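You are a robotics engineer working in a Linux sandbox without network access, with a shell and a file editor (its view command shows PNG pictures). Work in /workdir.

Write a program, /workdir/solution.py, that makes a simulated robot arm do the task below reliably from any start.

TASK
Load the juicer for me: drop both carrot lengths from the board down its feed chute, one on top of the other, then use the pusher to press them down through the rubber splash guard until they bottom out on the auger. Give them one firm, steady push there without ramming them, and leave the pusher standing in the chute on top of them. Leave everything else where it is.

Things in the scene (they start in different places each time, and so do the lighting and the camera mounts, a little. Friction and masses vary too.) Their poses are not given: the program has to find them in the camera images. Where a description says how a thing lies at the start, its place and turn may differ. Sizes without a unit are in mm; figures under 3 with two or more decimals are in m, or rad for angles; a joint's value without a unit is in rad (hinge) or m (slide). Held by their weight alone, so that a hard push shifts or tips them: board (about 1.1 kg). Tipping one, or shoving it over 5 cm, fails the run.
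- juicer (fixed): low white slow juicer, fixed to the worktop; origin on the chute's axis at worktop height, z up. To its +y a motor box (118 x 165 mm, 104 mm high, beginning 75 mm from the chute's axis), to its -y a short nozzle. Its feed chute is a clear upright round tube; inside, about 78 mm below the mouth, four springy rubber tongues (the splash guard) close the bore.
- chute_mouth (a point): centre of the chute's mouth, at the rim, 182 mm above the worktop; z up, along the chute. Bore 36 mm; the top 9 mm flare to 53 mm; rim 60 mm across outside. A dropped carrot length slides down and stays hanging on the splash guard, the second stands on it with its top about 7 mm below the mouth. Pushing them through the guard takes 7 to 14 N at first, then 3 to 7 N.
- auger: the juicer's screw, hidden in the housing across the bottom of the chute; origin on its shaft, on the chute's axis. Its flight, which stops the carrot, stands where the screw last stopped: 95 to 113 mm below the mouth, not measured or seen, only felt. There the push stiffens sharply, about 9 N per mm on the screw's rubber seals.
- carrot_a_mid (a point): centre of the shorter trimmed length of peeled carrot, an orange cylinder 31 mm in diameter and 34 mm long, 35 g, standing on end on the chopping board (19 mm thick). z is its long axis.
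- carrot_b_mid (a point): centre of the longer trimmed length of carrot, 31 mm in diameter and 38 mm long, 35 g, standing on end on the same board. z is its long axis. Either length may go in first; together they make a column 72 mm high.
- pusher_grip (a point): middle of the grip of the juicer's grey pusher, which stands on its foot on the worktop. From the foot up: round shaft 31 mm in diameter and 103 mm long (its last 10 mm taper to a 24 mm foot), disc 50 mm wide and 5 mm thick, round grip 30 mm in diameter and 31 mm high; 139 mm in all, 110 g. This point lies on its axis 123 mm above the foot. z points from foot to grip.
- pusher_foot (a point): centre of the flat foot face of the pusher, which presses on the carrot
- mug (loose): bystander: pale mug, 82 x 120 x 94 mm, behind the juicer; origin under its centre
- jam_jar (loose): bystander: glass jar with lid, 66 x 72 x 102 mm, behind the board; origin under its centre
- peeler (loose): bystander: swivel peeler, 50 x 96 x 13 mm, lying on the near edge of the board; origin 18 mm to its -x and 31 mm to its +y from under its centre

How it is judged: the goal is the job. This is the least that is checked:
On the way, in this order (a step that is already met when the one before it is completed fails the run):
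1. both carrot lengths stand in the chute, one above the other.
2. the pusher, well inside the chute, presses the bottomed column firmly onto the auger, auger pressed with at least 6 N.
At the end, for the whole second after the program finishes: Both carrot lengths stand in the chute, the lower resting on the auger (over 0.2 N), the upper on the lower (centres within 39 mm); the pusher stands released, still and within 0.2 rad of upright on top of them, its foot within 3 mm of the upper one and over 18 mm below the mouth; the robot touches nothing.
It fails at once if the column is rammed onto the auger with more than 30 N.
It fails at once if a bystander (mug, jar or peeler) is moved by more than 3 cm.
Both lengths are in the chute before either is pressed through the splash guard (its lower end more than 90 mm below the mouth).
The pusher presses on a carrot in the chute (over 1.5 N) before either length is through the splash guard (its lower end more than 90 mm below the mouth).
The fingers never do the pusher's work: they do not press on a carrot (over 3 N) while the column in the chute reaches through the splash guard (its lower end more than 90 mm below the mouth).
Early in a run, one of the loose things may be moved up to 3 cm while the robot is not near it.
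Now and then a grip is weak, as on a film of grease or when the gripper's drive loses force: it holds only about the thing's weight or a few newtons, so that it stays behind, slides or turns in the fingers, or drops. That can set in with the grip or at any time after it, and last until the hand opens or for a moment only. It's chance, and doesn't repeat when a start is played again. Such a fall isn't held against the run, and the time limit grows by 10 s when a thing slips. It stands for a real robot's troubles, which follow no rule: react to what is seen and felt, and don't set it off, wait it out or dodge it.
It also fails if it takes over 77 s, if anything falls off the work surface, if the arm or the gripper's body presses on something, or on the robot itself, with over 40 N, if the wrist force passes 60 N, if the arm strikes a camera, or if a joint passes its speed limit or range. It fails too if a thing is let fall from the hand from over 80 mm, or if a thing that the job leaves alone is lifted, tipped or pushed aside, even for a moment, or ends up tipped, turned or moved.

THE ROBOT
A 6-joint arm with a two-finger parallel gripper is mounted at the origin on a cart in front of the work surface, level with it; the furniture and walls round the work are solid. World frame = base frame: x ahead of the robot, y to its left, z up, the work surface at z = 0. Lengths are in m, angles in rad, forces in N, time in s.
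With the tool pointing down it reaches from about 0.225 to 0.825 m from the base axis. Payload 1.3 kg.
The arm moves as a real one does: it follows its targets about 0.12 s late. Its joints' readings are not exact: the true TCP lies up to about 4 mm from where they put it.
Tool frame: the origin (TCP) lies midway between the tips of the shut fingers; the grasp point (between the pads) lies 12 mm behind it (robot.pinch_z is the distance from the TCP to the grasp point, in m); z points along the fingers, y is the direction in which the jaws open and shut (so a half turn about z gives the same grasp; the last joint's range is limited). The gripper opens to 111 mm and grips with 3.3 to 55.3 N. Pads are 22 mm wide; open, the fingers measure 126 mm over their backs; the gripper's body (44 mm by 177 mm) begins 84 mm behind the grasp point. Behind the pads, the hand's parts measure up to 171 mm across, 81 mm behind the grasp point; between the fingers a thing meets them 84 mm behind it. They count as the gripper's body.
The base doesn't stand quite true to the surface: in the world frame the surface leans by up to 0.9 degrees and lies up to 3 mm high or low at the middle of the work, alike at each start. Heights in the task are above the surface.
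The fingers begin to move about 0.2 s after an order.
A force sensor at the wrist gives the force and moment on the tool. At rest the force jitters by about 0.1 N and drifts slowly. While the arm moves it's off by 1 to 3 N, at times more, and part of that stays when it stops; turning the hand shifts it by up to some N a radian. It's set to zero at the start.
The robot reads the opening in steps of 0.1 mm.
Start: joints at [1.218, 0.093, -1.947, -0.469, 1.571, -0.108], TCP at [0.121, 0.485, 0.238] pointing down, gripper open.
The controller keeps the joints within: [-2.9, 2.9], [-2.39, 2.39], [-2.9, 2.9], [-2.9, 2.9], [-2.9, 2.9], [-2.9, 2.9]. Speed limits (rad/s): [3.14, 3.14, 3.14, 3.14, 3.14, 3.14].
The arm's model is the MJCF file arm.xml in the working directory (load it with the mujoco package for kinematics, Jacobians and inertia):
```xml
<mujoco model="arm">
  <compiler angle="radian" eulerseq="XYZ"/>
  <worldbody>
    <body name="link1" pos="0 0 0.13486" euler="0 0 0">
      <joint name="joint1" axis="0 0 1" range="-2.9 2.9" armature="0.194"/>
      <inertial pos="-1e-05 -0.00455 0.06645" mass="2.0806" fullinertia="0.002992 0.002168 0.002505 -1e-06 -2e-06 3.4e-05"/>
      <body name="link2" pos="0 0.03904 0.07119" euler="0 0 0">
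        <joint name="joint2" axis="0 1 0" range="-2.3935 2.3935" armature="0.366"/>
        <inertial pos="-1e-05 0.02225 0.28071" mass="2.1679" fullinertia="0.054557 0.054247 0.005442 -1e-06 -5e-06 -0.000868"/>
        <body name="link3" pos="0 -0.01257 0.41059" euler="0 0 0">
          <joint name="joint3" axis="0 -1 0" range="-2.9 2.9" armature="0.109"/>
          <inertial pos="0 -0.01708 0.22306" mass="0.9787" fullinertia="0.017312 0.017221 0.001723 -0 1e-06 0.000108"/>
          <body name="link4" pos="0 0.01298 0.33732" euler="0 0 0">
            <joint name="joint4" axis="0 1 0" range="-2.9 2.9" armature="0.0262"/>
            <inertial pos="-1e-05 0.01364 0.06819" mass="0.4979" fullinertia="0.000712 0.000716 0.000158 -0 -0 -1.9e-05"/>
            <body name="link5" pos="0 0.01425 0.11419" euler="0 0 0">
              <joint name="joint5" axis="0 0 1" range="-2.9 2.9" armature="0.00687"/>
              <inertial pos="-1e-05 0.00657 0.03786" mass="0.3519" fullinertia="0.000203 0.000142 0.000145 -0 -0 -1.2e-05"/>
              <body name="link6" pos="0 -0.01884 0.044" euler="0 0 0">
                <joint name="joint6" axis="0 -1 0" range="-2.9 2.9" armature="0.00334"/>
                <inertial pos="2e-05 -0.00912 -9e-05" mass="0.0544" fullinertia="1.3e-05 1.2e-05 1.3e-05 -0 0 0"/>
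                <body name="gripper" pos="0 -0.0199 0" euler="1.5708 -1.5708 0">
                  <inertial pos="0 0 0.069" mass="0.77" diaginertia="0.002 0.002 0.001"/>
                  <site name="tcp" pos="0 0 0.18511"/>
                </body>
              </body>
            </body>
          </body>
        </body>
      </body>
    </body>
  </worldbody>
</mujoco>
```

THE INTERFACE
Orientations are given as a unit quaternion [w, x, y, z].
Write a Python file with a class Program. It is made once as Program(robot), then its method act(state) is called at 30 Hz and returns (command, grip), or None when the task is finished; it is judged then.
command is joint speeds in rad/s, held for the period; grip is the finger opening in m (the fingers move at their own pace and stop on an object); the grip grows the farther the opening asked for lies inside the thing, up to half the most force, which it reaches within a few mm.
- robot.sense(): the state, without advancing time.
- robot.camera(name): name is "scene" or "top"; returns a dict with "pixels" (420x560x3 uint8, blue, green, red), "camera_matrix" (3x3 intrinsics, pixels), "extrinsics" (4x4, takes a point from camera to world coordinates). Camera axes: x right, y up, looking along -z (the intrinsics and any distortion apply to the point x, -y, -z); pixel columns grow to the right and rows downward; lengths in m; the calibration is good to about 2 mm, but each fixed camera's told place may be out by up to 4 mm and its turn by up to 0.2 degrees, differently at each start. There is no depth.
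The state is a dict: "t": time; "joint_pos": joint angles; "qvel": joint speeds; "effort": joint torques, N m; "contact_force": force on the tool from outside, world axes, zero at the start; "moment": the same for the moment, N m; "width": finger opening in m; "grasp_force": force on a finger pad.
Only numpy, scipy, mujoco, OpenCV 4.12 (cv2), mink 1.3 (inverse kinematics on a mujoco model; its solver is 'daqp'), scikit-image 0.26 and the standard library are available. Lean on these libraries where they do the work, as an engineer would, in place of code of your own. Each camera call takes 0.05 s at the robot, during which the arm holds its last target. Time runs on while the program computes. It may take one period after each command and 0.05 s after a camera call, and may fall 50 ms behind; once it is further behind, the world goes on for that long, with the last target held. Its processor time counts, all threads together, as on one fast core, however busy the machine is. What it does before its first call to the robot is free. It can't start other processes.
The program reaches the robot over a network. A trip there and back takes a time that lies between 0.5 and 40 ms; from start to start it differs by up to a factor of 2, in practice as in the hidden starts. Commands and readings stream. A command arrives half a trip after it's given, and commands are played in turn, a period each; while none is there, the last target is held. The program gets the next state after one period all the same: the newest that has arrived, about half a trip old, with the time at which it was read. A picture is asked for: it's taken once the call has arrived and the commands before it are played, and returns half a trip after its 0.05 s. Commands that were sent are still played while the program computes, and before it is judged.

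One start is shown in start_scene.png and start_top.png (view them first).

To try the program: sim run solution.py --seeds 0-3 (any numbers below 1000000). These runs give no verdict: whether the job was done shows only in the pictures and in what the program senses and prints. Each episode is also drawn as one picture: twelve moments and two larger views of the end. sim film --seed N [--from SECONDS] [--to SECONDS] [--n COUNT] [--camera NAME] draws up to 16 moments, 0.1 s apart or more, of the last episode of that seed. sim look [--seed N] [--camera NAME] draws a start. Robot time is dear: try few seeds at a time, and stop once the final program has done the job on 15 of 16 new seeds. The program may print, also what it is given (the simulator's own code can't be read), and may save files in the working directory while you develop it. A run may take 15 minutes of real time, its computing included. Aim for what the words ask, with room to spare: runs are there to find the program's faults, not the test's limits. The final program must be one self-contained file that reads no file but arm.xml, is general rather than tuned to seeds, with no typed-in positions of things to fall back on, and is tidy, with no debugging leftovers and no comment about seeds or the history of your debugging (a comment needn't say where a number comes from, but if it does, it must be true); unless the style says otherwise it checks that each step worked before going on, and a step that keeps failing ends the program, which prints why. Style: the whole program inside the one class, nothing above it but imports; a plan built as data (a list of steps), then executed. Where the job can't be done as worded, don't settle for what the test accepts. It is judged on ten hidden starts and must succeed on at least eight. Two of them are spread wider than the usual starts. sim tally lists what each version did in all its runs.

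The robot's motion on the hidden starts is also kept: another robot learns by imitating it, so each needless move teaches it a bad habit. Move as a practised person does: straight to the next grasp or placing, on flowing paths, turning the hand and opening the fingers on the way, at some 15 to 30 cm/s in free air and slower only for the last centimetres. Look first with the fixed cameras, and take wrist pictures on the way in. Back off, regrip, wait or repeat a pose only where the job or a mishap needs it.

```bash
cd /workdir; ls -la; cat arm.xml | head -5; sim --help; nproc
```

View /workdir/start_scene.png

View /workdir/start_top.png

```text
total 796
drwxr-xr-x  3 agent agent   4096 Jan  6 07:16 .
drwxr-xr-x 23 root  root    4096 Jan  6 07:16 ..
-rw-r--r--  1 agent agent   2086 Jan  1  1970 arm.xml
drwxr-xr-x  2 agent agent   4096 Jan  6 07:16 pics
-rw-r--r--  1 agent agent 386516 Jan  1  1970 start_scene.png
-rw-r--r--  1 agent agent 405828 Jan  1  1970 start_top.png
<mujoco model="arm">
  <compiler angle="radian" eulerseq="XYZ"/>
  <worldbody>
    <body name="link1" pos="0 0 0.13486" euler="0 0 0">
      <joint name="joint1" axis="0 0 1" range="-2.9 2.9" armature="0.194"/>
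usage: sim [-h] {run,look,film,tally} ...

positional arguments:
  {run,look,film,tally}

options:
  -h, --help            show this help message and exit
4
```

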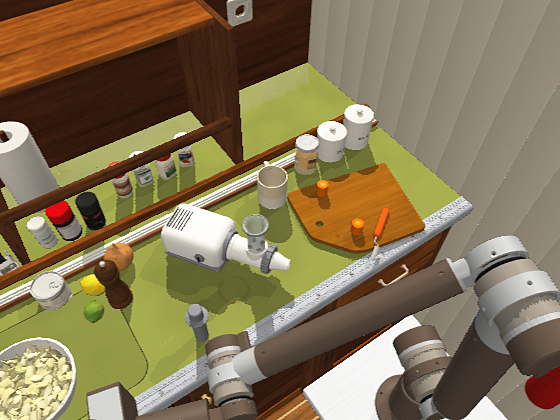

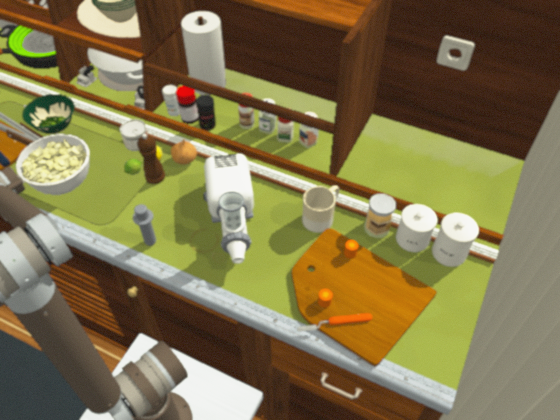

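```bash
cd /workdir; for c in run look film tally; do sim $c --help; done; ls pics; python -c "import matplotlib; print(matplotlib.__version__)"; python --version
```

```text
usage: sim run [-h] [--seeds SEEDS] [--film] program

positional arguments:
  program

options:
  -h, --help     show this help message and exit
  --seeds SEEDS
  --film
usage: sim look [-h] [--seed SEED] [--camera CAMERA]

options:
  -h, --help       show this help message and exit
  --seed SEED
  --camera CAMERA
usage: sim film [-h] [--seed SEED] [--from START] [--to STOP] [--n N]
                [--camera CAMERA]

options:
  -h, --help       show this help message and exit
  --seed SEED
  --from START
  --to STOP
  --n N
  --camera CAMERA
usage: sim tally [-h] [program]

positional arguments:
  program

options:
  -h, --help  show this help message and exit
Python 3.13.15
Traceback (most recent call last):
  File "<string>", line 1, in <module>
    import matplotlib; print(matplotlib.__version__)
    ^^^^^^^^^^^^^^^^^
ModuleNotFoundError: No module named 'matplotlib'
```

```bash
cd /workdir; mkdir -p dev data; cat > dev/cap.py <<'E'
import numpy as np, pickle, time, os
class Program:
    def __init__(s, robot):
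        s.r=robot
    def act(s, st):
        d={n:[s.r.camera(n) for _ in range(3)] for n in ("scene","top")}
        d['state']=st
        print([a for a in dir(s.r) if not a.startswith('_')], s.r.pinch_z, st)
        for n in ("scene","top"): print({k:v for k,v in d[n][0].items() if k!='pixels'})
        pickle.dump(d,open('/workdir/data/cap_%d.pkl'%time.time_ns(),'wb'))
        return None
E
sim run dev/cap.py --seeds 0-1; ls data pics; sim look --seed 2
```

```text
seed 0: ran (1.69 s)
  peaks (forces smoothed over 0.04 s; joint_speed as a share of its limit): {'wrist_N': 0.04, 'joint_speed': 0.0}
  printed:
    ['MotionError', 'camera', 'pinch_z', 'sense'] 0.0115 {'t': 0.0, 'joint_pos': array([ 1.21779807,  0.09281498, -1.94763507, -0.4595497 ,  1.57169671,
           -0.10763141]), 'qvel': array([-0.00052291, -0.00068228,  0.0015172 , -0.00056278, -0.00322092,
           -0.00026239]), 'effort': array([ 7.98098108e-03, -1.63584122e+01,  1.20694732e+01, -1.63472401e+00,
           -2.85286357e-03,  3.67099735e-03]), 'contact_force': array([0., 0., 0.]), 'moment': array([-2.89823793e-05, -4.07791336e-04,  2.46677220e-04]), 'grasp_force': 0.0, 'width': 0.111144}
    {'camera_matrix': array([[476.40356008,   0.        , 275.90751281],
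           [  0.        , 476.40356008, 209.54477398],
           [  0.        ,   0.        ,   1.        ]]), 'extrinsics': array([[-0.60186649,  0.61960874, -0.50382709, -0.07731991],
           [-0.79851541, -0.47592654,  0.3686015 ,  0.38562204],
           [-0.01139597,  0.62416259,  0.78121136,  1.01133894],
           [ 0.        ,  0.        ,  0.        ,  1.        ]])}
    {'camera_matrix': array([[551.99547991,   0.        , 276.67670072],
           [  0.        , 551.99547991, 210.55670693],
           [  0.        ,   0.        ,   1.        ]]), 'extrinsics': array([[ 0.46565006,  0.6912371 , -0.55259505, -0.20038713],
           [-0.88491539,  0.37055989, -0.28215266, -0.37374117],
           [ 0.00973518,  0.62038427,  0.78423758,  1.1605788 ],
           [ 0.        ,  0.        ,  0.        ,  1.        ]])}
seed 1: ran (1.67 s)
  peaks (forces smoothed over 0.04 s; joint_speed as a share of its limit): {'wrist_N': 0.04, 'joint_speed': 0.0}
  printed:
    ['MotionError', 'camera', 'pinch_z', 'sense'] 0.0115 {'t': 0.0, 'joint_pos': array([ 1.21779939,  0.09281619, -1.94763692, -0.45955102,  1.57169708,
           -0.10762791]), 'qvel': array([-0.00125099, -0.00016903,  0.00167249, -0.00016841, -0.0011949 ,
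            0.00065627]), 'effort': array([ 9.97181543e-03, -1.63704508e+01,  1.20740170e+01, -1.63336063e+00,
            7.29198519e-03,  8.54799701e-03]), 'contact_force': array([0., 0., 0.]), 'moment': array([0.00472653, 0.00315084, 0.00178101]), 'grasp_force': 0.0, 'width': 0.111144}
    {'camera_matrix': array([[476.40356008,   0.        , 275.90751281],
           [  0.        , 476.40356008, 209.54477398],
           [  0.        ,   0.        ,   1.        ]]), 'extrinsics': array([[-0.55908994,  0.64558514, -0.52022905, -0.06200956],
           [-0.82910301, -0.43338471,  0.35322215,  0.40345522],
           [ 0.00257565,  0.62880642,  0.77755762,  1.0157799 ],
           [ 0.        ,  0.        ,  0.        ,  1.        ]])}
    {'camera_matrix': array([[551.99547991,   0.        , 276.67670072],
           [  0.        , 551.99547991, 210.55670693],
           [  0.        ,   0.        ,   1.        ]]), 'extrinsics': array([[ 0.45464455,  0.71210431, -0.53498204, -0.19814018],
           [-0.89063681,  0.35806723, -0.28027475, -0.38520732],
           [-0.00802532,  0.60390008,  0.79701963,  1.1577634 ],
           [ 0.        ,  0.        ,  0.        ,  1.        ]])}
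2 run
data:
cap_1799219892706831258.pkl
cap_1799219893929046761.pkl

pics:
picture: /workdir/pics/look_1.png
```

```bash
cd /workdir; sim run dev/cap.py --seeds 2-11 | grep -E "^seed"; cat > dev/view.py <<'E'
import pickle,glob,cv2,numpy as np
fs=sorted(glob.glob('data/cap_*.pkl'))
ims=[]
for f in fs:
    d=pickle.load(open(f,'rb'))
    ims.append(np.hstack([d['scene'][0]['pixels'],d['top'][0]['pixels']]))
for k in range(0,len(ims),6):
    g=ims[k:k+6]
    cv2.imwrite(f'pics/all{k//6}.png',np.vstack([np.hstack(g[i:i+2]) for i in range(0,6,2)]))
E
python dev/view.py
```

View /workdir/pics/all0.png

View /workdir/pics/all1.png

```text
seed 2: ran (1.68 s)
seed 3: ran (1.72 s)
seed 4: ran (1.72 s)
seed 5: ran (1.72 s)
seed 6: ran (1.83 s, 0.1 s of it while the program computed)
seed 7: ran (1.68 s)
seed 8: ran (1.68 s)
seed 9: ran (1.71 s)
seed 10: ran (1.67 s)
seed 11: ran (1.7 s)
```

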